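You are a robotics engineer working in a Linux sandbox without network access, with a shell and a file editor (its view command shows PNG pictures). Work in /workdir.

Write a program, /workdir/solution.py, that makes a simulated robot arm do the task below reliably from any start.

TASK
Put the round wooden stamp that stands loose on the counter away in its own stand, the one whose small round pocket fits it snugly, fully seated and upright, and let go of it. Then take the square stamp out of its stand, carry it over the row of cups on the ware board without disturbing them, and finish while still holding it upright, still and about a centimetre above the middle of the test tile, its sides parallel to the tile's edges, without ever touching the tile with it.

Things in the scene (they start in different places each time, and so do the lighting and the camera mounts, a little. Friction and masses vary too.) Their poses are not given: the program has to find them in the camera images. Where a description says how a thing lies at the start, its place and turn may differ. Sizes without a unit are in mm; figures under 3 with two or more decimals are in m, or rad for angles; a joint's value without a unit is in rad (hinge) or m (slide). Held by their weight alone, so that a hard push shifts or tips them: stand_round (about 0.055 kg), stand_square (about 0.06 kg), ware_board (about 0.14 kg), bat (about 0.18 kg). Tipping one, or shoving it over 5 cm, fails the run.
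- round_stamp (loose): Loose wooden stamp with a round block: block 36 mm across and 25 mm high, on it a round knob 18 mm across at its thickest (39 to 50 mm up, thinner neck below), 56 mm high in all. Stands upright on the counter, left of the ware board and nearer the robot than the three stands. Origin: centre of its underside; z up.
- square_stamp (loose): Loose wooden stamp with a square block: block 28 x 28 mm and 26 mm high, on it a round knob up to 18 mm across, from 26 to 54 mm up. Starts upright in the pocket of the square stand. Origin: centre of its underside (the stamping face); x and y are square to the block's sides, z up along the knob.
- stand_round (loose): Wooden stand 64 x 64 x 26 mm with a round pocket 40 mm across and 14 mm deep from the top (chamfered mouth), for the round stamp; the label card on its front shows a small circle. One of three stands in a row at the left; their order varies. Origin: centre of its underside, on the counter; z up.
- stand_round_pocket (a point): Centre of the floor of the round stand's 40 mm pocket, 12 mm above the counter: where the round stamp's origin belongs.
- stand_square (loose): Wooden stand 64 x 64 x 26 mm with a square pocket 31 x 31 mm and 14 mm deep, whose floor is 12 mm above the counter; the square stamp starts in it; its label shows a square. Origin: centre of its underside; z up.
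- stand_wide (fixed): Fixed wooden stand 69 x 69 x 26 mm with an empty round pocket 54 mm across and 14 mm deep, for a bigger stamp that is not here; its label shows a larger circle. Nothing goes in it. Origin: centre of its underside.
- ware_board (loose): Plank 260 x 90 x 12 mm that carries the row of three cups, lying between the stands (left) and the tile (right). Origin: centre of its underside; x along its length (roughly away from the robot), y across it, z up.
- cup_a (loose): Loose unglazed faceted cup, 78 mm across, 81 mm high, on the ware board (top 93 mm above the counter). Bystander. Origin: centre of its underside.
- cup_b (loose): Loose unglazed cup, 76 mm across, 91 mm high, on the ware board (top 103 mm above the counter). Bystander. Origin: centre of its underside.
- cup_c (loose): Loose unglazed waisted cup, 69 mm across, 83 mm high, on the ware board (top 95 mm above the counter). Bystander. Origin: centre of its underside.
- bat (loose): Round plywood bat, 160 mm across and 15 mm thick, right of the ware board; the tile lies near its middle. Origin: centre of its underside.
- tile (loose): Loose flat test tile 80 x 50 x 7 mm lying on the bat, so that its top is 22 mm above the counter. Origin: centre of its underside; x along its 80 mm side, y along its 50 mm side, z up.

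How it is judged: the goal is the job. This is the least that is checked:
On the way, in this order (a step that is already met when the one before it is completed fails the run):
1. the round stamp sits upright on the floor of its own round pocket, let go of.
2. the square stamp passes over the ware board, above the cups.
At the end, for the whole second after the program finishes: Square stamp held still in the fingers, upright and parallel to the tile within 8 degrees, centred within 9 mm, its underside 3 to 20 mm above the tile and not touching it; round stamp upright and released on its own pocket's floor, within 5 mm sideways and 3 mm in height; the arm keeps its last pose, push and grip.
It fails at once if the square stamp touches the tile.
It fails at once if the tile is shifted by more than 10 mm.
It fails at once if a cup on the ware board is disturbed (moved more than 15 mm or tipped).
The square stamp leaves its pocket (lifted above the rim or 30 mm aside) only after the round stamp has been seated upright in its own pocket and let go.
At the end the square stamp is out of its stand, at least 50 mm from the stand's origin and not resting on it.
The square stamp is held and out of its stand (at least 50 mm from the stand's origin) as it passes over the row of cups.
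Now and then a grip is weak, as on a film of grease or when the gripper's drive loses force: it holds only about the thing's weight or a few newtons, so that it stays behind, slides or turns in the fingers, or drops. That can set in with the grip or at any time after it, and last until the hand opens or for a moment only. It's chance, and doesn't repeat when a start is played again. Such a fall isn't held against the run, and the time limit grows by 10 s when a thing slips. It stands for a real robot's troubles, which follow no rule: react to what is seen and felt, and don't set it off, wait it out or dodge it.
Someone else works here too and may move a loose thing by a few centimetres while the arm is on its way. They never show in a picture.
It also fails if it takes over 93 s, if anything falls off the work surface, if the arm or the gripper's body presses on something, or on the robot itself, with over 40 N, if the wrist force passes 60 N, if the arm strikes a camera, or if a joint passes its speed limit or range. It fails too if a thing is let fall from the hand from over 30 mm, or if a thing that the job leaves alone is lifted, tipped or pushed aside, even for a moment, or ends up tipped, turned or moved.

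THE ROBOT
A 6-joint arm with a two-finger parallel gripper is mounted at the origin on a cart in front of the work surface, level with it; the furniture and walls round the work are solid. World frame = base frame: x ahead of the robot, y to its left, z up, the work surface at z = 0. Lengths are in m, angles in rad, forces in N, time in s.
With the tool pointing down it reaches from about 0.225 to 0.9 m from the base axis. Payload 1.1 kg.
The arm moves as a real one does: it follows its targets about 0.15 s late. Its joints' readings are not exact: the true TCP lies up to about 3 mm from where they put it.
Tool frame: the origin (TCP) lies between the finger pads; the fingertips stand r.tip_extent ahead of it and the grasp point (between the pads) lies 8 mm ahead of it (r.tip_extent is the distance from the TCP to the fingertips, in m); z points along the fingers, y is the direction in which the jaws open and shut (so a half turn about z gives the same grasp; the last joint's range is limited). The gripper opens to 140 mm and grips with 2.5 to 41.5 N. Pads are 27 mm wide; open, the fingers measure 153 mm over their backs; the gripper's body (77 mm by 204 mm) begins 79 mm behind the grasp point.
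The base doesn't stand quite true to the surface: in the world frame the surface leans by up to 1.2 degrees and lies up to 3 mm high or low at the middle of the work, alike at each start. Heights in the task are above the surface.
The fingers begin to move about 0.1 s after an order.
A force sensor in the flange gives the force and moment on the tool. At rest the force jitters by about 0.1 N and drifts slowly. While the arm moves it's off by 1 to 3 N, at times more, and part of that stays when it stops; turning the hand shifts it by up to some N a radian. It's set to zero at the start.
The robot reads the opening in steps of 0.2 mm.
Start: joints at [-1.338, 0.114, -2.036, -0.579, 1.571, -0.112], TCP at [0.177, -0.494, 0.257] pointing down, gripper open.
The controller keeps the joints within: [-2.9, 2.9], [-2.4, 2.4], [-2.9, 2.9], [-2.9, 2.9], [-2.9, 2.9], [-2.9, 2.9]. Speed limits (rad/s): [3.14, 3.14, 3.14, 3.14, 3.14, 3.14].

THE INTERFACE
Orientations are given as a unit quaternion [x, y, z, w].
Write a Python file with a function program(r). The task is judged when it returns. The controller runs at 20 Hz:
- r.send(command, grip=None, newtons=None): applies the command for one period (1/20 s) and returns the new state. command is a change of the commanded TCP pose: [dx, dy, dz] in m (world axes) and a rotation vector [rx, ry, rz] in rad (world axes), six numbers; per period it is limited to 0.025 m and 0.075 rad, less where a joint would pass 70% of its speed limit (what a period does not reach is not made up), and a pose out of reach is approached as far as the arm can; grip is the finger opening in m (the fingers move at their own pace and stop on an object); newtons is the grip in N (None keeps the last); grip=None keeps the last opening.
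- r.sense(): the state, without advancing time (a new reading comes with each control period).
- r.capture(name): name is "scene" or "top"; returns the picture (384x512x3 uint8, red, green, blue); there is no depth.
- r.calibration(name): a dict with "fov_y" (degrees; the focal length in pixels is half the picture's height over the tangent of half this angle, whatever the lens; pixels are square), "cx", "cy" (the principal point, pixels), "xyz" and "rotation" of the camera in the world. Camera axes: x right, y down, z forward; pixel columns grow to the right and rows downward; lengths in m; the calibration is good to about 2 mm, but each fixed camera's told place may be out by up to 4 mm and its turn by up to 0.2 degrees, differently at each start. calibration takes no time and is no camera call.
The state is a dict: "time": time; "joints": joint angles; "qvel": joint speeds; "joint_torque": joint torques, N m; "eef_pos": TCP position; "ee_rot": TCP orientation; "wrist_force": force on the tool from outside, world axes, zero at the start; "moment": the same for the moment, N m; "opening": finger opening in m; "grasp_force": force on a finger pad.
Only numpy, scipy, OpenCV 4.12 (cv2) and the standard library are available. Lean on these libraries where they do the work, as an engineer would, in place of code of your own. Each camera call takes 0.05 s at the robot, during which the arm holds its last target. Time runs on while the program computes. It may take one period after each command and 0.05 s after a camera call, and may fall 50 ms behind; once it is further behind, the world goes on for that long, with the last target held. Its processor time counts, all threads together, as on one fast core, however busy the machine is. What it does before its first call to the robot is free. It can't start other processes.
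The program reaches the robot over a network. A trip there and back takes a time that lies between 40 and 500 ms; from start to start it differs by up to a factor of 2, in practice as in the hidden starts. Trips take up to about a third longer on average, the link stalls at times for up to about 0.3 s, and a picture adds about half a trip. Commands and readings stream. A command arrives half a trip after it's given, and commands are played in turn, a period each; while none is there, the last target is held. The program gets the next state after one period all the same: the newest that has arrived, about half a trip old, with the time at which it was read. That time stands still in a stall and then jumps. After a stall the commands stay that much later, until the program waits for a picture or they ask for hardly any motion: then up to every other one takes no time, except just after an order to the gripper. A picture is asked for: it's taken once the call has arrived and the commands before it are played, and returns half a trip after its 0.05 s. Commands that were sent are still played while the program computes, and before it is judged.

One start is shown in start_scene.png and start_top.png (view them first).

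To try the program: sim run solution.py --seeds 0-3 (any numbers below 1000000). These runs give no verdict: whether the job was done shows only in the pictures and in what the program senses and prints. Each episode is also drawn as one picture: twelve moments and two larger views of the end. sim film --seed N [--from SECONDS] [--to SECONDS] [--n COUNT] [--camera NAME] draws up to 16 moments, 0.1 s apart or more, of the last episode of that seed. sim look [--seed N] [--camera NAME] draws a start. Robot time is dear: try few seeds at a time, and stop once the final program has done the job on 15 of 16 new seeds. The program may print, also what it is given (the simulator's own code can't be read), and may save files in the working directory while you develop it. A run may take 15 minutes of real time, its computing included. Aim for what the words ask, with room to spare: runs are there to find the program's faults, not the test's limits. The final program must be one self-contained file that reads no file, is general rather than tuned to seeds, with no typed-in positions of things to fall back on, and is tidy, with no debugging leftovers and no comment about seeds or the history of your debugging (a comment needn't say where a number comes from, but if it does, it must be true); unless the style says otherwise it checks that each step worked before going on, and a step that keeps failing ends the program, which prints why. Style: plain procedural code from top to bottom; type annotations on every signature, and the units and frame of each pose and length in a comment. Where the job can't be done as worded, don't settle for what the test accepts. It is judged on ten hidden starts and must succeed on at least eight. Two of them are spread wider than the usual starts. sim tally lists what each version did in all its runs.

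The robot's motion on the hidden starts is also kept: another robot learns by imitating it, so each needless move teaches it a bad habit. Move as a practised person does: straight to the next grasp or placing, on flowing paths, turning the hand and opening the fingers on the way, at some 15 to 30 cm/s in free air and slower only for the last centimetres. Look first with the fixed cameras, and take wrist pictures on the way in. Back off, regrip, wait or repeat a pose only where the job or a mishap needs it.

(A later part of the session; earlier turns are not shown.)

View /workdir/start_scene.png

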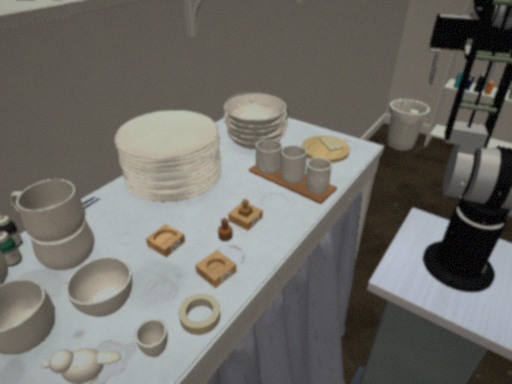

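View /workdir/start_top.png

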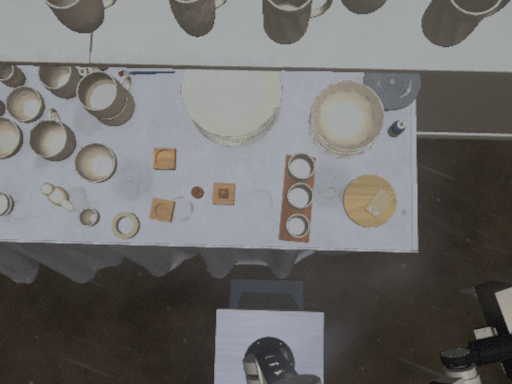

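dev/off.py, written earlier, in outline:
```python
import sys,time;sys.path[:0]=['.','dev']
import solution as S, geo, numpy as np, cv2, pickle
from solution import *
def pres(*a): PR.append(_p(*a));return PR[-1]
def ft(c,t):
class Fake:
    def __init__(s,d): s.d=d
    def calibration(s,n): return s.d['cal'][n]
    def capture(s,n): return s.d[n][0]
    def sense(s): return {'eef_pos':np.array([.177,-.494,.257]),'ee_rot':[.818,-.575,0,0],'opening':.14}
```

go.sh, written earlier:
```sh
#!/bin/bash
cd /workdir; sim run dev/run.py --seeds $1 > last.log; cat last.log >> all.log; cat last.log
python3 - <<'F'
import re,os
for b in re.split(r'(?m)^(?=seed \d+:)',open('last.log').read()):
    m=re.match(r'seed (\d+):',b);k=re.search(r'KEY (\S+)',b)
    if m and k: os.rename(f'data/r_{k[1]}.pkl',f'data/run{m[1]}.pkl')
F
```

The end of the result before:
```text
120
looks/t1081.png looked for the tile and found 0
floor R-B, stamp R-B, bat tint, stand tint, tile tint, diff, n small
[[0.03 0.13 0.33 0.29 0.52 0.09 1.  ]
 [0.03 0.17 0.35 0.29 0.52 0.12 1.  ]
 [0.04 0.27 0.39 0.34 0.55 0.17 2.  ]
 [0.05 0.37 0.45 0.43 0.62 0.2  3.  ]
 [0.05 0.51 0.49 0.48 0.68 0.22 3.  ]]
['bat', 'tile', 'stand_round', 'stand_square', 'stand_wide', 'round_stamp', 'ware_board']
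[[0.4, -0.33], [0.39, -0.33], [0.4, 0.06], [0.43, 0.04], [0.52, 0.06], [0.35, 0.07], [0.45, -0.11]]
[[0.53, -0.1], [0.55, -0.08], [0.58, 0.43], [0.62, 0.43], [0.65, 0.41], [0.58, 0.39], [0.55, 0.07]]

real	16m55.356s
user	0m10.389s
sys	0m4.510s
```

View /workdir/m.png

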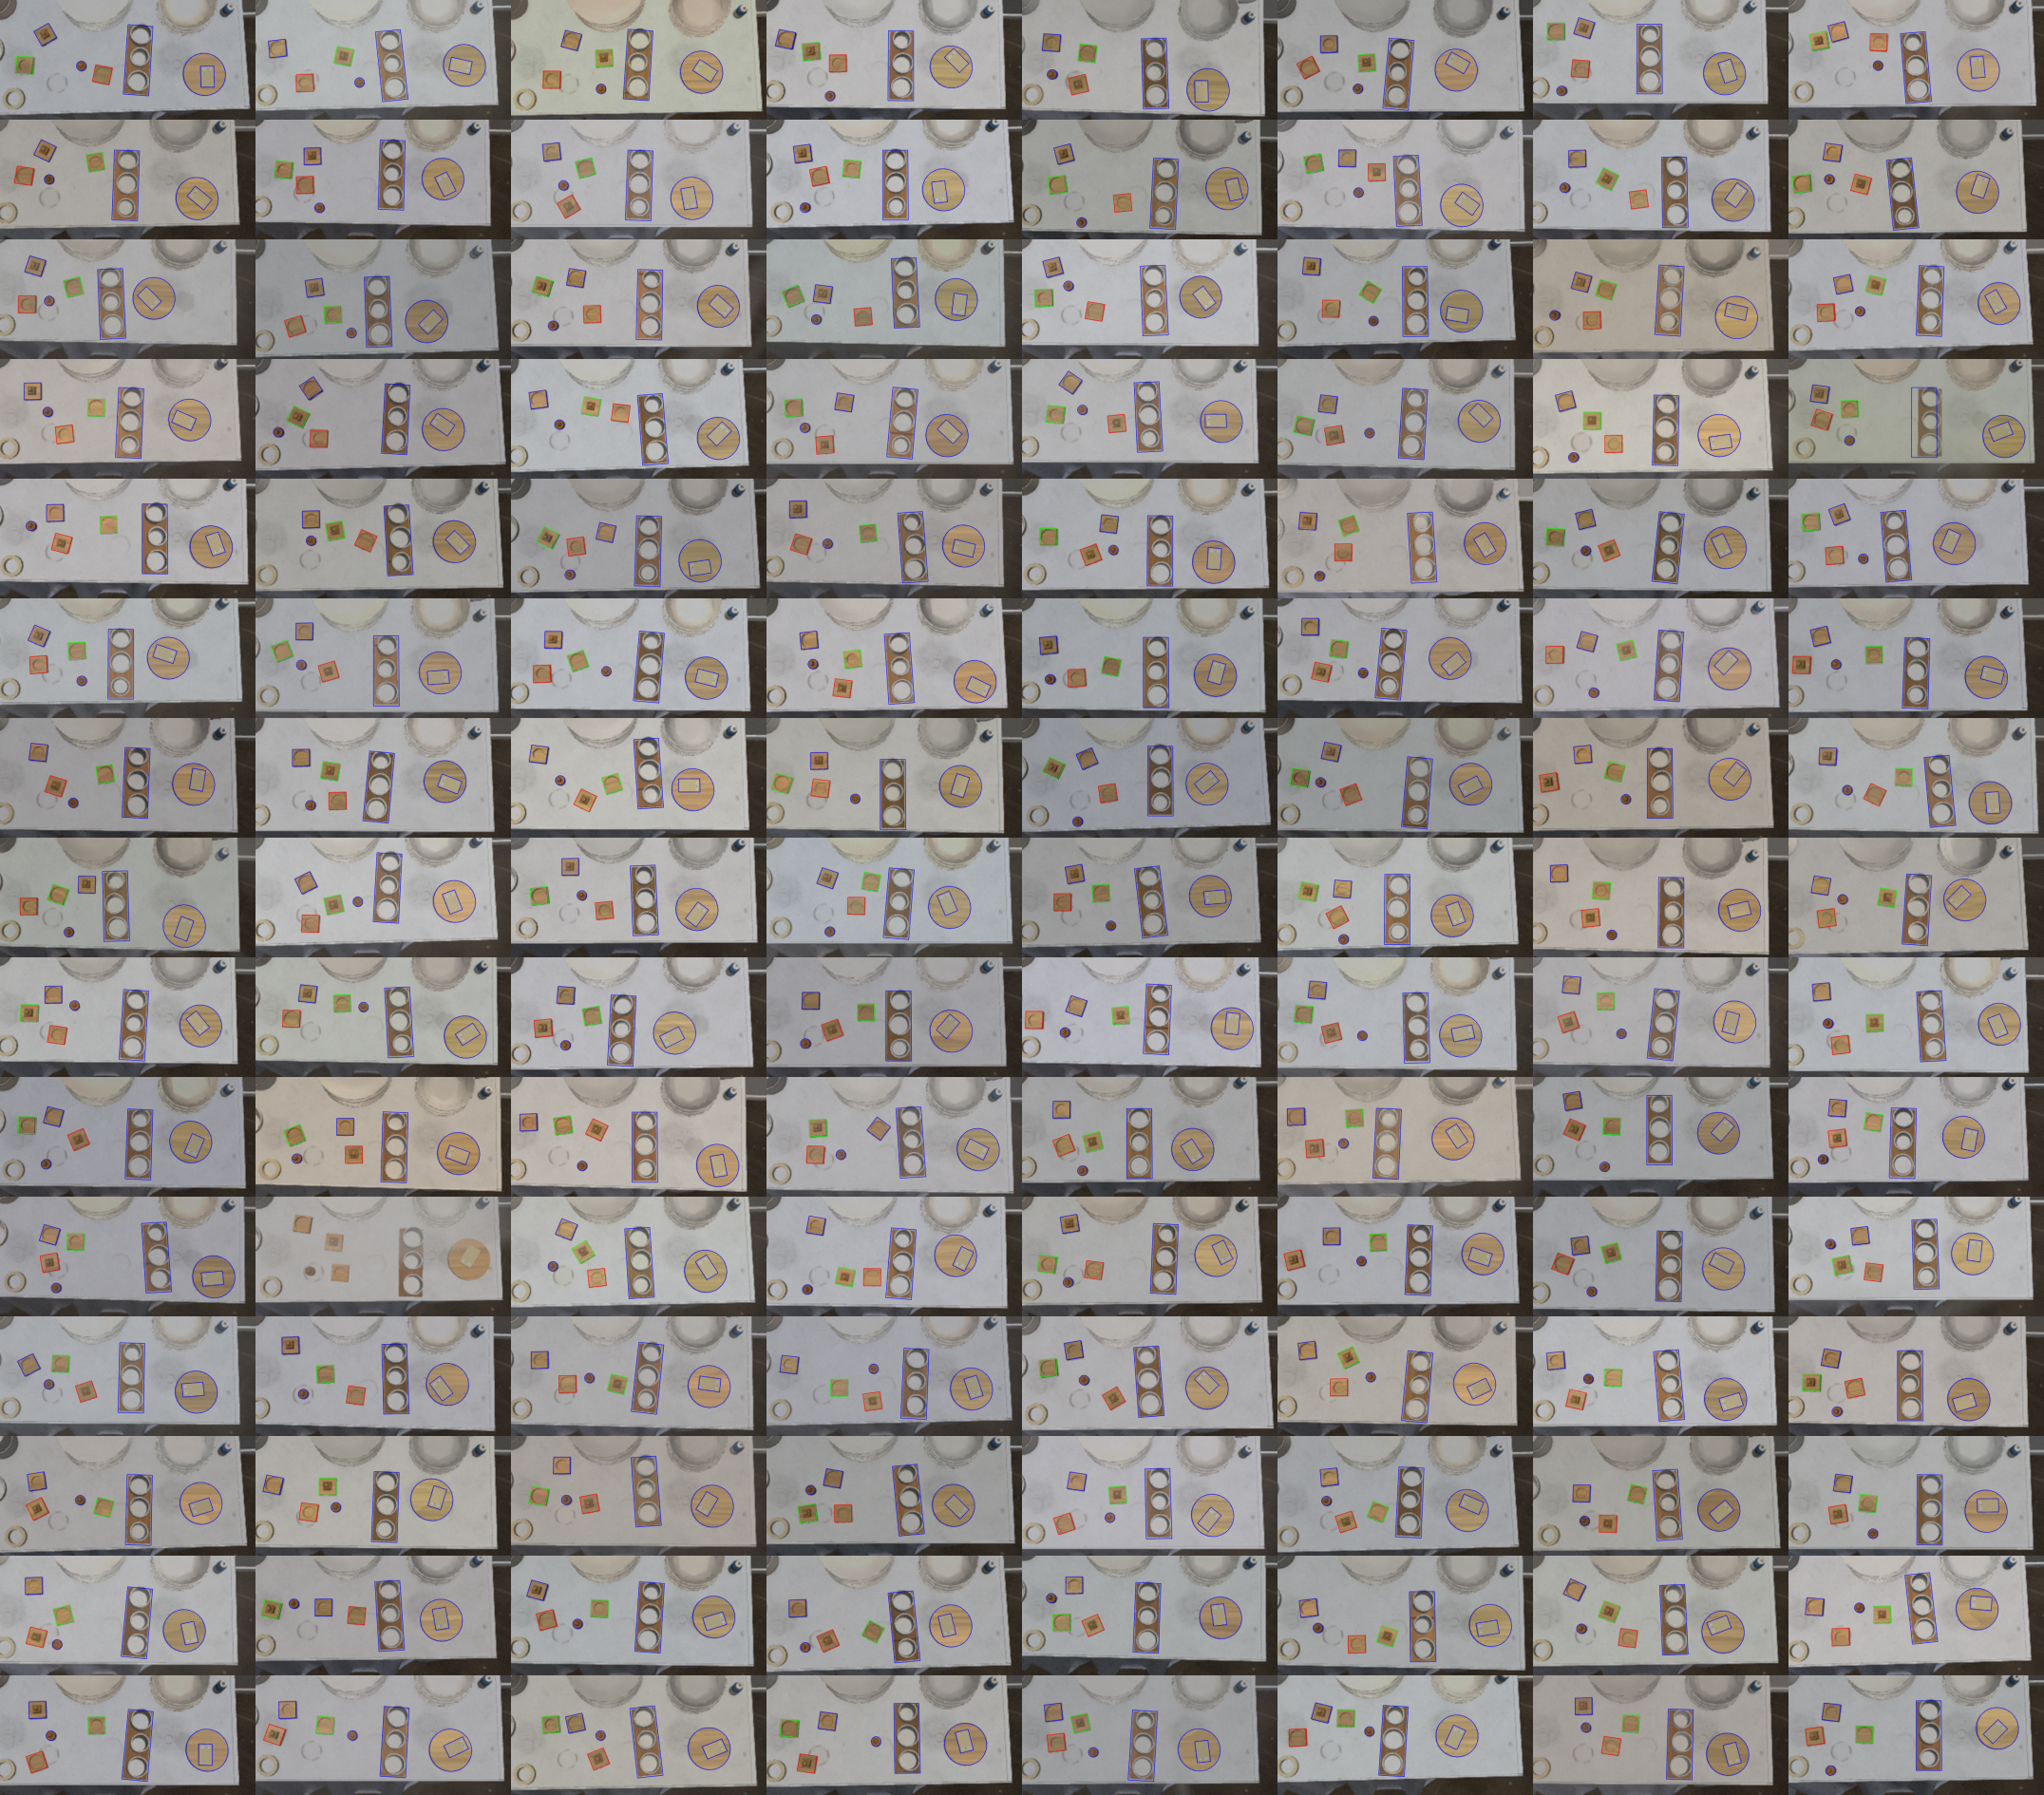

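```bash
cd /workdir; python3 - <<'E'
import sys,glob;sys.path[:0]=['.','dev']
from off import *
R=[]
for s in (1081,1031,1077,1002):
    im=cv2.imread(f'looks/t{s}.png')[...,::-1].copy();L=LINEAR[im];l=balanced(L);t=tint(L)
    c=np.s_[90:270,100:430]
    R.append(np.hstack([im[c][...,::-1],cv2.applyColorMap(np.clip(t[c]*255,0,255).astype(np.uint8),cv2.COLORMAP_TURBO),cv2.applyColorMap(np.clip((l[...,0]-l[...,2])[c]*510,0,255).astype(np.uint8),cv2.COLORMAP_TURBO)]))
    print(s,[(k,int((cv2.medianBlur(((t<k)&(l[...,0]-l[...,2]>.08)).astype(np.uint8),3)).sum())) for k in(.5,.55,.6,.65,.7,.75,.8,.85)])
R.append(np.repeat(cv2.applyColorMap(np.linspace(0,255,990).astype(np.uint8)[None],cv2.COLORMAP_TURBO),10,0))
cv2.imwrite('m.png',cv2.resize(np.vstack(R),None,fx=1.9,fy=1.9))
E
```

View /workdir/m.png

```text
1081 [(0.5, 2584), (0.55, 3224), (0.6, 3784), (0.65, 4176), (0.7, 4618), (0.75, 4806), (0.8, 5007), (0.85, 5190)]
1031 [(0.5, 3309), (0.55, 3548), (0.6, 3950), (0.65, 4397), (0.7, 4736), (0.75, 4918), (0.8, 9804), (0.85, 45857)]
1077 [(0.5, 3789), (0.55, 4004), (0.6, 4440), (0.65, 4776), (0.7, 4992), (0.75, 5177), (0.8, 5385), (0.85, 5567)]
1002 [(0.5, 4073), (0.55, 4458), (0.6, 4793), (0.65, 5021), (0.7, 5165), (0.75, 5995), (0.8, 23176), (0.85, 50180)]
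```

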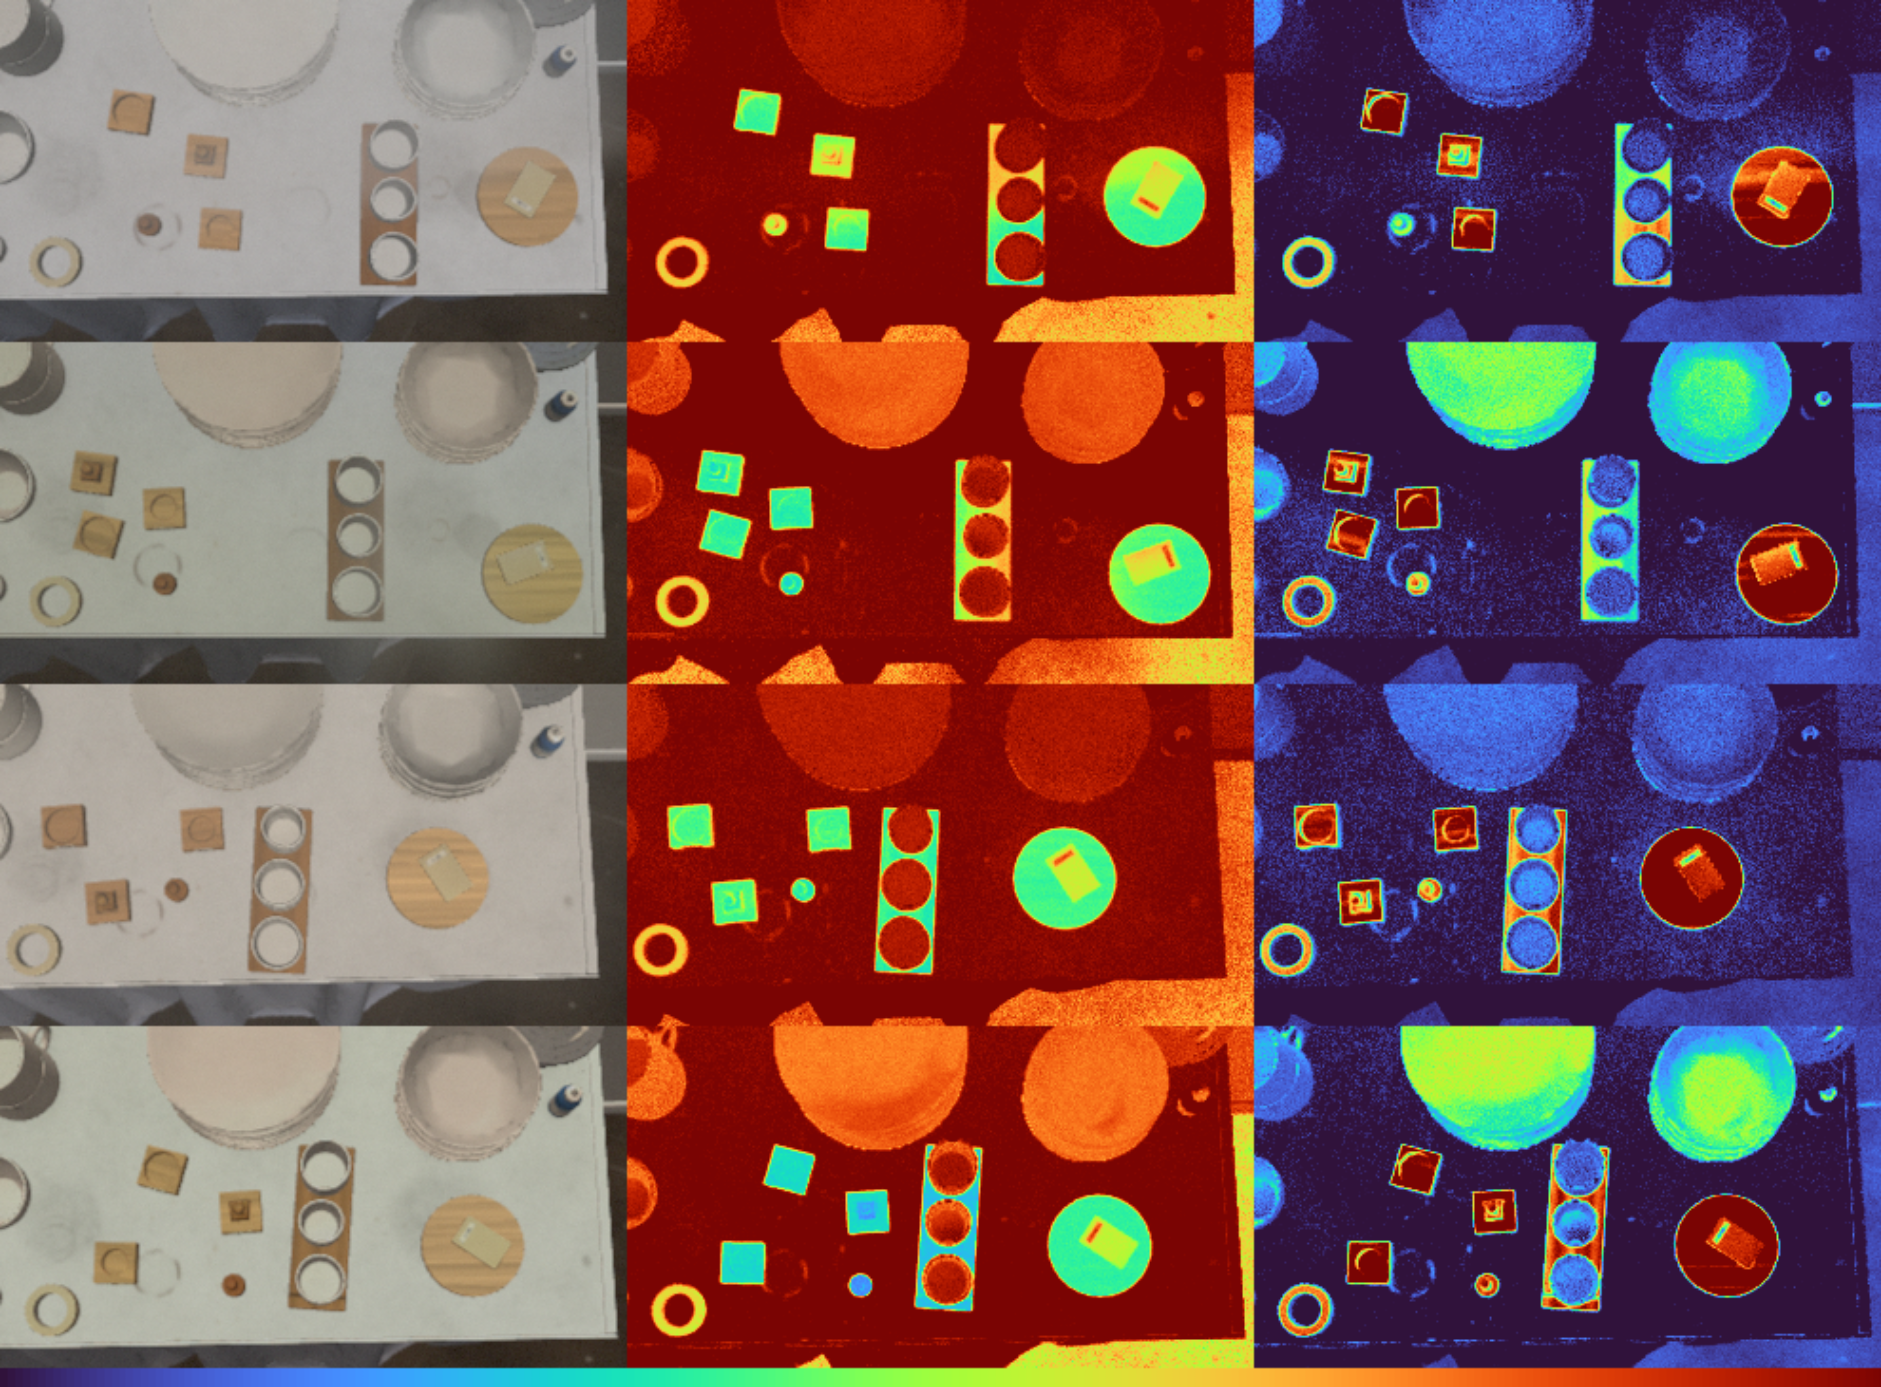

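```bash
cd /workdir && ls . dev && cat -n solution.py | sed -n 1,520p
```

```bash
cd /workdir && cat -n solution.py | sed -n 521,800p
```

```bash
cd /workdir && cat -n solution.py | sed -n 801,1200p; cat dev/t5.py dev/ed.py dev/go.sh dev/hook.py dev/run.py
```

```text
.:
all.log
c.log
data
dev
hand.log
last.log
looks
m.png
pics
round.log
round.png
s.png
solution.py
square.log
square.png
start_scene.png
start_top.png
t.png

dev:
audit.py
collect.py
ed.py
ev.py
explore.py
geo.py
go.sh
hook.json
hook.py
hook_drop.py
off.py
replay.py
run.py
sol_v1.py
sp.py
t1.py
t2.py
t3.py
t4.py
t5.py
tr.py
v1.py
     1	"""Put the round stamp in its stand, then hold the square stamp just above the test tile.
     2	
     3	Things are located by drawing simple solids into the two fixed cameras' pictures and shifting
     4	them until drawing and picture agree. The gripper is located in the same way, which ties both
     5	cameras and the counter's plane to the arm's own readings.
     6	
     7	Lengths are in m, angles in rad, forces in N and poses in the world (base) frame, unless a
     8	comment says otherwise. A height is measured from the counter. The hand frame has its origin
     9	midway between the fingertips, z up along the fingers and y along the jaws' travel.
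    10	"""
    11	from collections.abc import Callable
    12	from dataclasses import dataclass, field
    13	from typing import Any, NamedTuple
    14	
    15	import cv2
    16	import numpy as np
    17	from scipy.optimize import least_squares, linear_sum_assignment
    18	from scipy.spatial import KDTree
    19	from scipy.spatial.transform import Rotation
    20	
    21	Array = np.ndarray
    22	Robot = Any
    23	State = dict[str, Any]
    24	
    25	
    26	class Pose(NamedTuple):
    27	    pos: Array  # m, world frame
    28	    rot: Array  # 3x3, own axes to world axes
    29	
    30	
    31	class Camera(NamedTuple):
    32	    pose: Pose
    33	    focal: float  # pixels
    34	    centre: Array  # principal point, pixels
    35	    softening: float  # the blur (sigma, pixels) that brings its pictures up to FIT_BLUR
    36	
    37	
    38	class Solid(NamedTuple):
    39	    kind: int  # BOX, CYLINDER or BALL
    40	    paint: str  # one colour each; "black" is unshaded, "pocket" a hollow, "hidden" a mask
    41	    centre: Array  # m, in its body's frame
    42	    half: Array  # half sizes, m, along its body's axes
    43	
    44	
    45	class Body(NamedTuple):
    46	    name: str
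    47	    solids: list[Solid]
    48	    pose: Pose
    49	
    50	
    51	class View(NamedTuple):
    52	    camera: str
    53	    image: Array  # in linear light
    54	    hand: Pose  # by the arm's readings when the picture was taken
    55	    opening: float  # m
    56	
    57	
    58	class Drawing(NamedTuple):
    59	    """Solids drawn over part of a picture; the drawn arrays end in (subpixel, row, column)."""
    60	    cam: Camera
    61	    box: Array  # [[u0, v0], [u1, v1]], pixels
    62	    image: Array
    63	    backdrop: Array
    64	    dirs: Array  # of the rays, world axes
    65	    depth: Array  # m along the camera's axis
    66	    paint: Array  # index into paints
    67	    normal: Array  # world axes
    68	    paints: dict[str, int]
    69	
    70	
    71	class Sighting(NamedTuple):
    72	    """Where a thing was last seen; its pose follows from the latest calibration."""
    73	    camera: str
    74	    pixel: Array  # of its origin
    75	    height: float  # of its origin above the counter, m
    76	    rot: Array  # 3x3, own axes to world axes
    77	
    78	
    79	class Hold(NamedTuple):
    80	    """A stamp in the fingers."""
    81	    name: str
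    82	    pose: Pose  # m, hand frame
    83	    width: float  # of the opening, m
    84	
    85	
    86	class Leg(NamedTuple):
    87	    pose: Pose  # of the hand at the leg's end
    88	    speed: float  # m/s
    89	
    90	
    91	@dataclass
    92	class Cell:
    93	    """All that is known about the work place."""
    94	    told: dict[str, Camera]  # as the robot reports them
    95	    cameras: dict[str, Camera]  # as corrected from the pictures
    96	    target: Pose  # of the hand, as last commanded
    97	    plane: Array = field(default_factory=lambda: np.zeros(3))  # counter z = plane . (1, x, y), m
    98	    backdrop: dict[str, Array] = field(default_factory=dict)  # first pictures without the things
    99	    clutter: KDTree | None = None  # outlines of tall ware: points (x, y), m, world frame
   100	    things: dict[str, Sighting] = field(default_factory=dict)
   101	    pairs: list[tuple[Sighting, Array]] = field(default_factory=list)  # from the top; scene pixel
   102	    marks: list[tuple[str, Array, Array]] = field(default_factory=list)  # camera, point (m), pixel
   103	    hold: Hold | None = None
   104	
   105	
   106	class StepFailed(Exception):
   107	    """A step cannot be completed; the message says why."""
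   108	
   109	
   110	# ---------------------------------------------------------------- sizes and settings
   111	
   112	ROUND, SQUARE = "round_stamp", "square_stamp"
   113	STANDS = ("stand_round", "stand_square", "stand_wide")
   114	OWN_STAND = {ROUND: "stand_round", SQUARE: "stand_square"}
   115	
   116	# Heights above the counter, m.
   117	POCKET_FLOOR, STAND_TOP, BAT_TOP, TILE_TOP, CUP_TOP = 0.012, 0.026, 0.015, 0.022, 0.103
   118	CLUTTER_TOP = 0.175  # allowed for stacked ware
   119	TILE_GAP = 0.011  # m, from the tile's top to the square stamp's underside at the end
   120	
   121	# The stamps, m: heights are from the underside. The round one is gripped by its knob, the square
   122	# one by its block, which the jaws turn square to themselves.
   123	STAMP_HEIGHT, KNOB_HEIGHT, BLOCK_MIDDLE, KNOB_WIDTH = 0.056, 0.045, 0.014, 0.018
   124	BLOCK_WIDTH = {ROUND: 0.036, SQUARE: 0.028}
   125	GRIP_WIDTH = {ROUND: KNOB_WIDTH, SQUARE: BLOCK_WIDTH[SQUARE]}
   126	TIP_HEIGHT = {ROUND: 0.035, SQUARE: 0.016}
   127	GRIP_FORCE = {ROUND: 12.0, SQUARE: 25.0}  # N
   128	JAW_ROOM = 0.024  # m, how much wider than a stamp the fingers open
   129	PAD_HALF_WIDTH = 0.0135  # m
   130	
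   131	PERIOD = 0.05  # s
   132	SETTLE = 0.25  # s, from the end of a move to a picture
   133	FAST, NEAR, CLOSE, SLOW = 0.28, 0.14, 0.05, 0.025  # m/s, from free air to the last millimetres
   134	TURN_SPEED = 1.1  # rad/s
   135	CONTACT = 4.0  # N, the upward force that counts as touching
   136	TRIES = 4
   137	
   138	BOX, CYLINDER, BALL = 0, 2, 3  # how many of a solid's axes are round
   139	
   140	
   141	def solid(kind: int, paint: str, length: float, width: float, z0: float, z1: float,
   142	          x: float = 0, y: float = 0) -> Solid:
   143	    """Make a solid from sizes in mm, in its body's frame: centred on (x, y), from z0 to z1."""
   144	    return Solid(kind, paint, np.array([x, y, (z0 + z1) / 2]) / 1000,
   145	                 np.array([length, width, z1 - z0]) / 2000)
   146	
   147	
   148	STAND = [solid(BOX, "wood", 64, 64, 0, 26), solid(BOX, "label", 0.6, 32, 3, 23, x=-32)]
   149	SHAPES = {
   150	    ROUND: [solid(CYLINDER, "wood", 36, 36, 0, 24.5), solid(CYLINDER, "wood", 14, 14, 24, 40),
   151	            solid(BALL, "wood", 19, 19, 31, 57)],
   152	    SQUARE: [solid(BOX, "wood", 27.5, 27.5, 0, 26), solid(CYLINDER, "wood", 13, 13, 26, 40),
   153	             solid(BALL, "wood", 18, 18, 36, 54)],
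   154	    "stand_round": STAND + [solid(CYLINDER, "pocket", 42, 42, 12, 27)],
   155	    "stand_square": STAND + [solid(BOX, "pocket", 33, 33, 12, 27)],
   156	    "stand_wide": STAND + [solid(CYLINDER, "pocket", 56, 56, 12, 27)],
   157	    "bat": [solid(CYLINDER, "wood", 160, 160, 0, 15)],
   158	    "tile": [solid(BOX, "clay", 80, 50, 0, 7), solid(BOX, "one end", 12, 36, 7, 7.2, x=-29),
   159	             solid(BOX, "other end", 12, 36, 7, 7.2, x=29)],  # its label is at either end
   160	    "ware_board": [solid(BOX, "hidden", 266, 96, 0, 12), solid(BOX, "hidden", 250, 76, 12, 103)],
   161	}
   162	HOUSING = solid(BOX, "black", 44, 204, 111, 193)
   163	LID = solid(BOX, "lid", 39, 192, 193, 193.2)
   164	BRACKET = solid(BOX, "hidden", 40, 36, 87, 137, x=-42)
   165	WRIST = solid(CYLINDER, "hidden", 52, 52, 193, 288)
   166	FOREARM = [solid(BOX, "hidden", 140, 76, 195, 285, x=-70),
   167	           solid(BOX, "hidden", 200, 170, 185, 420, x=-230)]
   168	
   169	UP = np.array([0.0, 0.0, 1.0])
   170	HAND_TO_TOOL = np.diag([1.0, -1.0, -1.0])
   171	PICTURE_SIZE = (512, 384)  # pixels
   172	CORNERS = np.array([[x, y, z] for x in (-1, 1) for y in (-1, 1) for z in (-1, 1)])
   173	SUBPIXELS = np.array([[-3, -1], [1, -3], [3, 1], [-1, 3]]) / 8  # where a pixel is sampled
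   174	FIT_BLUR = 1.15  # sigma, pixels: pictures and drawings are compared at this blur
   175	LINEAR = (170 * (np.arange(256) / 170) ** 2.2).astype(np.float32)  # picture value to light
   176	
   177	# Ways in which a fit may move a body: rows of [shift (m), turn (rad)] in world axes, each row
   178	# about a pixel's worth.
   179	ANY_WAY = np.diag([0.002, 0.002, 0.002, 0.1, 0.1, 0.1])
   180	SLIDE, RISE = ANY_WAY[:2], ANY_WAY[2:3]
   181	SLIDE_AND_TURN = np.vstack([SLIDE, ANY_WAY[5] / 2])
   182	
   183	
   184	# ---------------------------------------------------------------- geometry
   185	
   186	def turn(yaw: float, lean: float = 0.0) -> Array:
   187	    """Axes turned by yaw about the world's z, their top leaning by lean towards their -x (rad)."""
   188	    return Rotation.from_euler("ZY", [yaw, -lean]).as_matrix()
   189	
   190	
   191	def spin(rotvec: Array) -> Array:
   192	    """The rotation matrix of a rotation vector (rad)."""
   193	    return cv2.Rodrigues(rotvec)[0]
   194	
   195	
   196	def turn_between(start: Array, end: Array) -> Array:
   197	    """The rotation vector (rad, world axes) that takes one set of axes to another."""
   198	    return Rotation.from_matrix(end @ start.T).as_rotvec()
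   199	
   200	
   201	def yaw_of(rot: Array) -> float:
   202	    """The turn about the world's z (rad) of axes whose y is level."""
   203	    return float(np.arctan2(-rot[0, 1], rot[1, 1]))
   204	
   205	
   206	def tilt_of(rot: Array) -> float:
   207	    """The angle (rad) between the world's z and that of a set of axes."""
   208	    return float(np.arccos(np.clip(rot[2, 2], -1, 1)))
   209	
   210	
   211	def square_to(yaw: float, near: float = 0.0) -> float:
   212	    """The angle closest to near that differs from yaw by quarter turns (rad)."""
   213	    return near + (yaw - near + np.pi / 4) % (np.pi / 2) - np.pi / 4
   214	
   215	
   216	def apart(a: Array, b: Array) -> Array:
   217	    """The level distance (m) between world points."""
   218	    return np.linalg.norm((a - b)[..., :2], axis=-1)
   219	
   220	
   221	def compose(frame: Pose, local: Pose) -> Pose:
   222	    """The world pose of something whose pose is given in frame."""
   223	    return Pose(frame.pos + frame.rot @ local.pos, frame.rot @ local.rot)
   224	
   225	
   226	def relative(frame: Pose, pose: Pose) -> Pose:
   227	    """A world pose expressed in frame."""
   228	    return Pose((pose.pos - frame.pos) @ frame.rot, frame.rot.T @ pose.rot)
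   229	
   230	
   231	def raised(pose: Pose, lift: float) -> Pose:
   232	    """A pose moved up the world's z by lift (m)."""
   233	    return Pose(pose.pos + lift * UP, pose.rot)
   234	
   235	
   236	def corners_of(solids: list[Solid], pose: Pose) -> Array:
   237	    """The world points (m) at the corners of the boxes round solids at a world pose."""
   238	    return np.concatenate([s.centre + CORNERS * s.half for s in solids]) @ pose.rot.T + pose.pos
   239	
   240	
   241	def lowest_z(solids: list[Solid], pose: Pose) -> float:
   242	    """The world z (m) of the lowest point of solids at a world pose."""
   243	    up = pose.rot[2]
   244	    return pose.pos[2] + min(s.centre @ up - np.linalg.norm((s.half * up)[:s.kind])
   245	                             - np.abs(s.half * up)[s.kind:].sum() for s in solids)
   246	
   247	
   248	def project(cam: Camera, points: Array) -> Array:
   249	    """World points (m) to pixels."""
   250	    local = (points - cam.pose.pos) @ cam.pose.rot
   251	    return local[..., :2] / local[..., 2:] * cam.focal + cam.centre
   252	
   253	
   254	def rays(cam: Camera, pixels: Array) -> Array:
   255	    """Pixels to directions in world axes, of unit depth."""
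   256	    return (pixels - cam.centre) / cam.focal @ cam.pose.rot[:, :2].T + cam.pose.rot[:, 2]
   257	
   258	
   259	def unproject(cam: Camera, plane: Array, pixels: Array, height: float) -> Array:
   260	    """The world points (m) seen at pixels, at a height (m) over the counter's plane."""
   261	    normal, ray = np.r_[-plane[1:], 1], rays(cam, pixels)
   262	    return cam.pose.pos + ray * ((plane[0] + height - normal @ cam.pose.pos) / (ray @ normal))[..., None]
   263	
   264	
   265	def above_counter(cell: Cell, point: Array, height: float) -> Array:
   266	    """The world point (m) at a height (m) over the counter, at another point's x and y."""
   267	    return np.array([point[0], point[1], cell.plane[0] + cell.plane[1:] @ point[:2] + height])
   268	
   269	
   270	def height_of(cell: Cell, point: Array) -> float:
   271	    """A world point's height over the counter (m)."""
   272	    return float(point[2] - above_counter(cell, point, 0)[2])
   273	
   274	
   275	def pose_of(cell: Cell, name: str) -> Pose:
   276	    """A resting thing's world pose."""
   277	    seen = cell.things[name]
   278	    return Pose(unproject(cell.cameras[seen.camera], cell.plane, seen.pixel, seen.height), seen.rot)
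   279	
   280	
   281	def note(cell: Cell, camera: str, name: str, pose: Pose) -> None:
   282	    """Record that a camera shows a thing resting at a world pose."""
   283	    pixel = project(cell.cameras[camera], pose.pos)
   284	    cell.things[name] = Sighting(camera, pixel, height_of(cell, pose.pos), pose.rot)
   285	
   286	
   287	def hand_pose(r: Robot, state: State) -> Pose:
   288	    """The hand's world pose by the arm's readings."""
   289	    tool = Rotation.from_quat(state["ee_rot"]).as_matrix()
   290	    return Pose(state["eef_pos"] + tool[:, 2] * r.tip_extent, tool @ HAND_TO_TOOL)
   291	
   292	
   293	def fingers(opening: float) -> list[Solid]:
   294	    """The fingers and their pads, in the hand frame, at an opening (m)."""
   295	    inner = opening * 500  # mm from the middle
   296	    return [part for side in (-1, 1) for part in (solid(BOX, "black", 25, 2, 0, 50, y=side * (inner + 1)),
   297	                                                  solid(BOX, "finger", 25, 5.4, 0, 111, y=side * (inner + 4.7)))]
   298	
   299	
   300	def forearm_pose(hand: Pose) -> Pose:
   301	    """The hand's world pose turned about its z until its -x points along the arm to the base."""
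   302	    axis = hand.rot[:, 2]
   303	    outward = np.cross(np.cross(UP, hand.pos + WRIST.centre[2] * axis), axis)
   304	    outward /= np.linalg.norm(outward)
   305	    return Pose(hand.pos, np.column_stack([outward, np.cross(axis, outward), axis]))
   306	
   307	
   308	def body_of(cell: Cell, name: str) -> Body:
   309	    """A resting thing's solids at its world pose."""
   310	    return Body(name, SHAPES[name], pose_of(cell, name))
   311	
   312	
   313	def all_bodies(cell: Cell, view: View) -> dict[str, Body]:
   314	    """All that should be in a picture, by name."""
   315	    bodies = [Body("hand", [HOUSING, LID] + fingers(view.opening), view.hand),
   316	              Body("wrist", [BRACKET, WRIST], view.hand), Body("forearm", FOREARM, forearm_pose(view.hand))]
   317	    bodies += [body_of(cell, name) for name in cell.things]
   318	    if cell.hold:
   319	        bodies.append(Body(cell.hold.name, SHAPES[cell.hold.name], compose(view.hand, cell.hold.pose)))
   320	    return {body.name: body for body in bodies}
   321	
   322	
   323	def displaced(bodies: list[Body], twist: Array) -> list[Body]:
   324	    """Bodies moved as one by [shift (m), turn (rad) about the first one's origin], world axes."""
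   325	    pivot, rot = bodies[0].pose.pos, spin(twist[3:])
   326	    return [b._replace(pose=Pose(pivot + twist[:3] + rot @ (b.pose.pos - pivot), rot @ b.pose.rot))
   327	            for b in bodies]
   328	
   329	
   330	# ---------------------------------------------------------------- drawing solids
   331	
   332	def pixel_box(cam: Camera, points: Array, margin: int, limits: Array) -> Array:
   333	    """The box [[u0, v0], [u1, v1]] round world points (m), kept within limits (pixels)."""
   334	    pixels = project(cam, points)
   335	    box = np.array([pixels.min(0) - margin, pixels.max(0) + margin + 2])
   336	    return np.minimum(np.maximum(box, limits[0]), limits[1]).astype(int)
   337	
   338	
   339	def cross_solid(s: Solid, eye: Array, dirs: Array) -> tuple[Array, Array, Array]:
   340	    """Depths (m) at which rays enter and leave a solid, and the normals of the surface they see.
   341	
   342	    The eye (m) and the directions (3 x n) are in the body's frame. A ray hits if enter < leave.
   343	    """
   344	    start = ((eye - s.centre) / s.half).astype(np.float32)
   345	    step = dirs / s.half.astype(np.float32)[:, None]
   346	    with np.errstate(all="ignore"):
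   347	        middle, reach = -start[:, None] / step, 1 / np.abs(step)
   348	        if s.kind != BOX:
   349	            o, d = start[:s.kind], step[:s.kind]
   350	            square = (d * d).sum(0)
   351	            middle[:s.kind] = closest = -(o @ d) / square
   352	            reach[:s.kind] = np.sqrt(closest ** 2 - (o @ o - 1) / square)
   353	        near, far = middle - reach, middle + reach
   354	        enter, leave = near.max(0), far.min(0)
   355	        faces, depth, side = (far, leave, -1) if s.paint == "pocket" else (near, enter, 1)
   356	        return enter, leave, (start[:, None] + step * depth) * (faces == depth) * np.float32(side)
   357	
   358	
   359	def blank_drawing(cell: Cell, view: View, bodies: list[Body], margin: int) -> Drawing:
   360	    """A drawing of just the backdrop, reaching margin pixels beyond where the bodies are."""
   361	    cam = cell.cameras[view.camera]
   362	    points = np.concatenate([corners_of(b.solids, b.pose) for b in bodies])
   363	    (u0, v0), (u1, v1) = box = pixel_box(cam, points, margin, np.array([(0, 0), PICTURE_SIZE]))
   364	    if u0 == u1 or v0 == v1:
   365	        raise StepFailed(f"{bodies[0].name} is outside the {view.camera} picture")
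   366	    grid = np.stack(np.meshgrid(np.arange(u0, u1), np.arange(v0, v1)), -1) + SUBPIXELS[:, None, None]
   367	    dirs = np.ascontiguousarray(np.moveaxis(rays(cam, grid), -1, 0), np.float32)
   368	    image, backdrop = (cv2.GaussianBlur(picture[v0:v1, u0:u1], (5, 5), cam.softening)
   369	                       for picture in (view.image, cell.backdrop.get(view.camera, view.image)))
   370	    if bodies[0].name == "tile":  # it differs from the bat's grain in tint, not in brightness
   371	        image, backdrop = (np.repeat(200 * (p[..., 2:] + 5) / (p[..., :1] + 5), 3, 2) for p in (image, backdrop))
   372	    return Drawing(cam, box, image, backdrop, dirs, np.full_like(dirs[0], np.inf),
   373	                   np.zeros(dirs[0].shape, int), np.zeros_like(dirs), {"backdrop": 0, "hidden": 1})
   374	
   375	
   376	def draw(under: Drawing, bodies: list[Body]) -> Drawing:
   377	    """A copy of a drawing with bodies added."""
   378	    cam, box, paints = under.cam, under.box, dict(under.paints)
   379	    depth, paint, normal = under.depth.copy(), under.paint.copy(), under.normal.copy()
   380	    for name, solids, pose in bodies:
   381	        eye, rot = (cam.pose.pos - pose.pos) @ pose.rot, pose.rot.astype(np.float32)
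   382	        for s in solids:
   383	            (u0, v0), (u1, v1) = pixel_box(cam, corners_of([s], pose), 0, box) - box[0]
   384	            if u0 == u1 or v0 == v1:
   385	                continue
   386	            part = np.s_[..., v0:v1, u0:u1]
   387	            size = depth[part].shape
   388	            enter, leave, facing = cross_solid(s, eye, rot.T @ under.dirs[part].reshape(3, -1))
   389	            enter, leave = enter.reshape(size), leave.reshape(size)
   390	            hit = (enter < leave) & (enter < depth[part])
   391	            if s.paint == "pocket":
   392	                hit &= depth[part] < leave
   393	                enter = leave
   394	            else:
   395	                key = s.paint if s.paint == "hidden" else f"{name} {s.paint}"
   396	                np.copyto(paint[part], paints.setdefault(key, len(paints)), where=hit)
   397	            np.copyto(depth[part], enter, where=hit)
   398	            np.copyto(normal[part], (rot @ facing).reshape(3, *size) * (s.paint != "black"), where=hit)
   399	    return under._replace(depth=depth, paint=paint, normal=normal, paints=paints)
   400	
   401	
   402	def surroundings(cell: Cell, view: View, movers: list[Body], margin: int) -> Drawing:
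   403	    """A drawing of all but the movers, reaching margin pixels beyond where they are."""
   404	    rest = [b for b in all_bodies(cell, view).values() if b.name not in [m.name for m in movers]]
   405	    return draw(blank_drawing(cell, view, movers, margin), rest)
   406	
   407	
   408	def outline(under: Drawing, bodies: list[Body]) -> Array:
   409	    """How much of each pixel of a drawing the bodies would cover, were nothing in front."""
   410	    empty = under._replace(depth=np.full_like(under.depth, np.inf))
   411	    return np.isfinite(draw(empty, bodies).depth).mean(0, dtype=np.float32)
   412	
   413	
   414	def outlier_weight(error: Array) -> Array:
   415	    """Weights that fade for pixels whose colour is far from the drawing's."""
   416	    return 1 / (1 + (error * error) @ np.full((3, 1), 1 / (3 * 40 ** 2), np.float32))
   417	
   418	
   419	def mismatch(drawing: Drawing, trust: Array | float = 1.0) -> tuple[Array, Array]:
   420	    """Picture minus drawing (rows x columns x colours), and how far each pixel is not masked.
   421	
   422	    Each paint gets the colour, and the shading by its surface's normal, that best fit the
   423	    trusted pixels.
   424	    """
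   425	    rows, columns, count = *drawing.image.shape[:2], len(drawing.paints)
   426	    slot = (np.arange(rows * columns).reshape(rows, columns) * count + drawing.paint).ravel()
   427	    cover = np.stack([np.bincount(slot, k, rows * columns * count)
   428	                      for k in (None, *drawing.normal.reshape(3, -1))], -1, dtype=np.float32) / 4
   429	    cover = cv2.GaussianBlur(cover.reshape(rows, columns, -1), (5, 5), FIT_BLUR)
   430	    cover = cover.reshape(rows * columns, -1)  # four columns per paint: its share, then its normal
   431	    visible = np.maximum(1 - 4 * cover[:, 4:5], 0)
   432	    wanted = drawing.image.reshape(-1, 3) - cover[:, :1] * drawing.backdrop.reshape(-1, 3)
   433	    basis, trusted = cover[:, 8:], visible * np.reshape(trust, (-1, 1)).astype(np.float32)
   434	    weight = trusted
   435	    for _ in range(2):
   436	        weighted = (basis * weight).T
   437	        colours = np.linalg.solve(weighted @ basis + np.eye(len(weighted), dtype=np.float32) / 50,
   438	                                  weighted @ wanted)
   439	        error = (wanted - basis @ colours) * visible
   440	        weight = trusted * outlier_weight(error)
   441	    return error.reshape(rows, columns, 3), visible.reshape(rows, columns)
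   442	
   443	
   444	def misfit(drawings: list[Drawing], movers: list[Body]) -> Array:
   445	    """The colour errors, outliers damped, that are left with the movers added to drawings."""
   446	    errors = [mismatch(draw(drawing, movers))[0] for drawing in drawings]
   447	    return np.concatenate([(error * np.sqrt(outlier_weight(error))).ravel() for error in errors])
   448	
   449	
   450	def unexplained(drawing: Drawing, trust: Array | float = 1.0) -> Array:
   451	    """Per pixel: 1 where the picture shows something not drawn, -1 where not, 0 where masked."""
   452	    error, visible = mismatch(drawing, trust)
   453	    return np.clip(np.abs(error).max(2) / 16 - 1, -1, 1) * visible
   454	
   455	
   456	# ---------------------------------------------------------------- locating things
   457	
   458	def best_of(drawings: list[Drawing], guesses: list[list[Body]]) -> list[Body]:
   459	    """The guess that fits the pictures best."""
   460	    return min(guesses, key=lambda movers: np.linalg.norm(misfit(drawings, movers)))
   461	
   462	
   463	def refine(drawings: list[Drawing], movers: list[Body], ways: Array) -> list[Body]:
   464	    """Move bodies as one, in the given ways, until they fit the pictures best (Gauss-Newton)."""
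   465	    def errors(x: Array) -> Array:
   466	        return misfit(drawings, displaced(movers, x @ ways))
   467	
   468	    x = np.zeros(len(ways))
   469	    for _ in range(5):
   470	        slope = np.column_stack([errors(x + e) - errors(x - e) for e in np.eye(len(x)) / 2])
   471	        solver, before = np.linalg.solve(slope.T @ slope + 300 * np.eye(len(x)), slope.T), x
   472	        for _ in range(2):
   473	            x = x - np.clip(solver @ errors(x), -1, 1)
   474	        if np.abs(x - before).max() < 0.4:
   475	            break
   476	    return displaced(movers, x @ ways)
   477	
   478	
   479	def best_shift(evidence: Array, shape: Array, reach: int) -> Array:
   480	    """The shift of a shape, up to reach pixels, that covers the most evidence; ties go to the least."""
   481	    score = cv2.matchTemplate(np.pad(evidence, reach), shape, cv2.TM_CCORR) / (shape.sum() + 1e-6)
   482	    shifts = np.stack(np.meshgrid(*[np.arange(-reach, reach + 1)] * 2), -1)
   483	    return shifts.reshape(-1, 2)[np.argmax(score - 0.12 * np.linalg.norm(shifts, axis=2) / max(reach, 30))]
   484	
   485	
   486	def search(cell: Cell, view: View, movers: list[Body], reach: int) -> list[Body]:
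   487	    """Slide bodies level, by up to reach pixels, onto what nothing else explains."""
   488	    drawing = surroundings(cell, view, movers, reach)
   489	    shift = best_shift(unexplained(drawing), outline(drawing, movers), reach)
   490	    origin = movers[0].pose.pos
   491	    found = unproject(drawing.cam, cell.plane, project(drawing.cam, origin) + shift, height_of(cell, origin))
   492	    return displaced(movers, np.r_[found - origin, 0, 0, 0])
   493	
   494	
   495	def in_front(under: Drawing, movers: list[Body]) -> Array:
   496	    """How much of each pixel of a drawing the movers would cover, with the rest in their way."""
   497	    return (draw(under, movers).depth < under.depth).mean(0, dtype=np.float32)
   498	
   499	
   500	def presence(under: Drawing, movers: list[Body]) -> float:
   501	    """From -1 to 1, how clearly the picture shows something where the movers are; 0 if hidden."""
   502	    cover = in_front(under, movers)
   503	    evidence = unexplained(under, 1 - cv2.dilate(cover, disc(1)))
   504	    return float((evidence * cover).sum() / max(cover.sum(), outline(under, movers).sum() / 3))
   505	
   506	
   507	def is_hidden(cell: Cell, view: View, name: str) -> bool:
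   508	    """Whether the arm or the cups hide most of a resting thing in a picture."""
   509	    body = [body_of(cell, name)]
   510	    drawing = surroundings(cell, view, body, 2)
   511	    return bool((in_front(drawing, body) * mismatch(drawing)[1]).sum() < outline(drawing, body).sum() / 3)
   512	
   513	
   514	def locate(cell: Cell, view: View, names: list[str], reach: int) -> list[Body] | None:
   515	    """Find upright things that move as one, within reach pixels of where they were; None if unseen."""
   516	    movers = [body_of(cell, name) for name in names]
   517	    if reach:
   518	        movers = search(cell, view, movers, reach)
   519	    drawing = surroundings(cell, view, movers, 4)
   520	    movers = refine([drawing], movers, SLIDE if movers[0].solids[0].kind == CYLINDER else SLIDE_AND_TURN)
```

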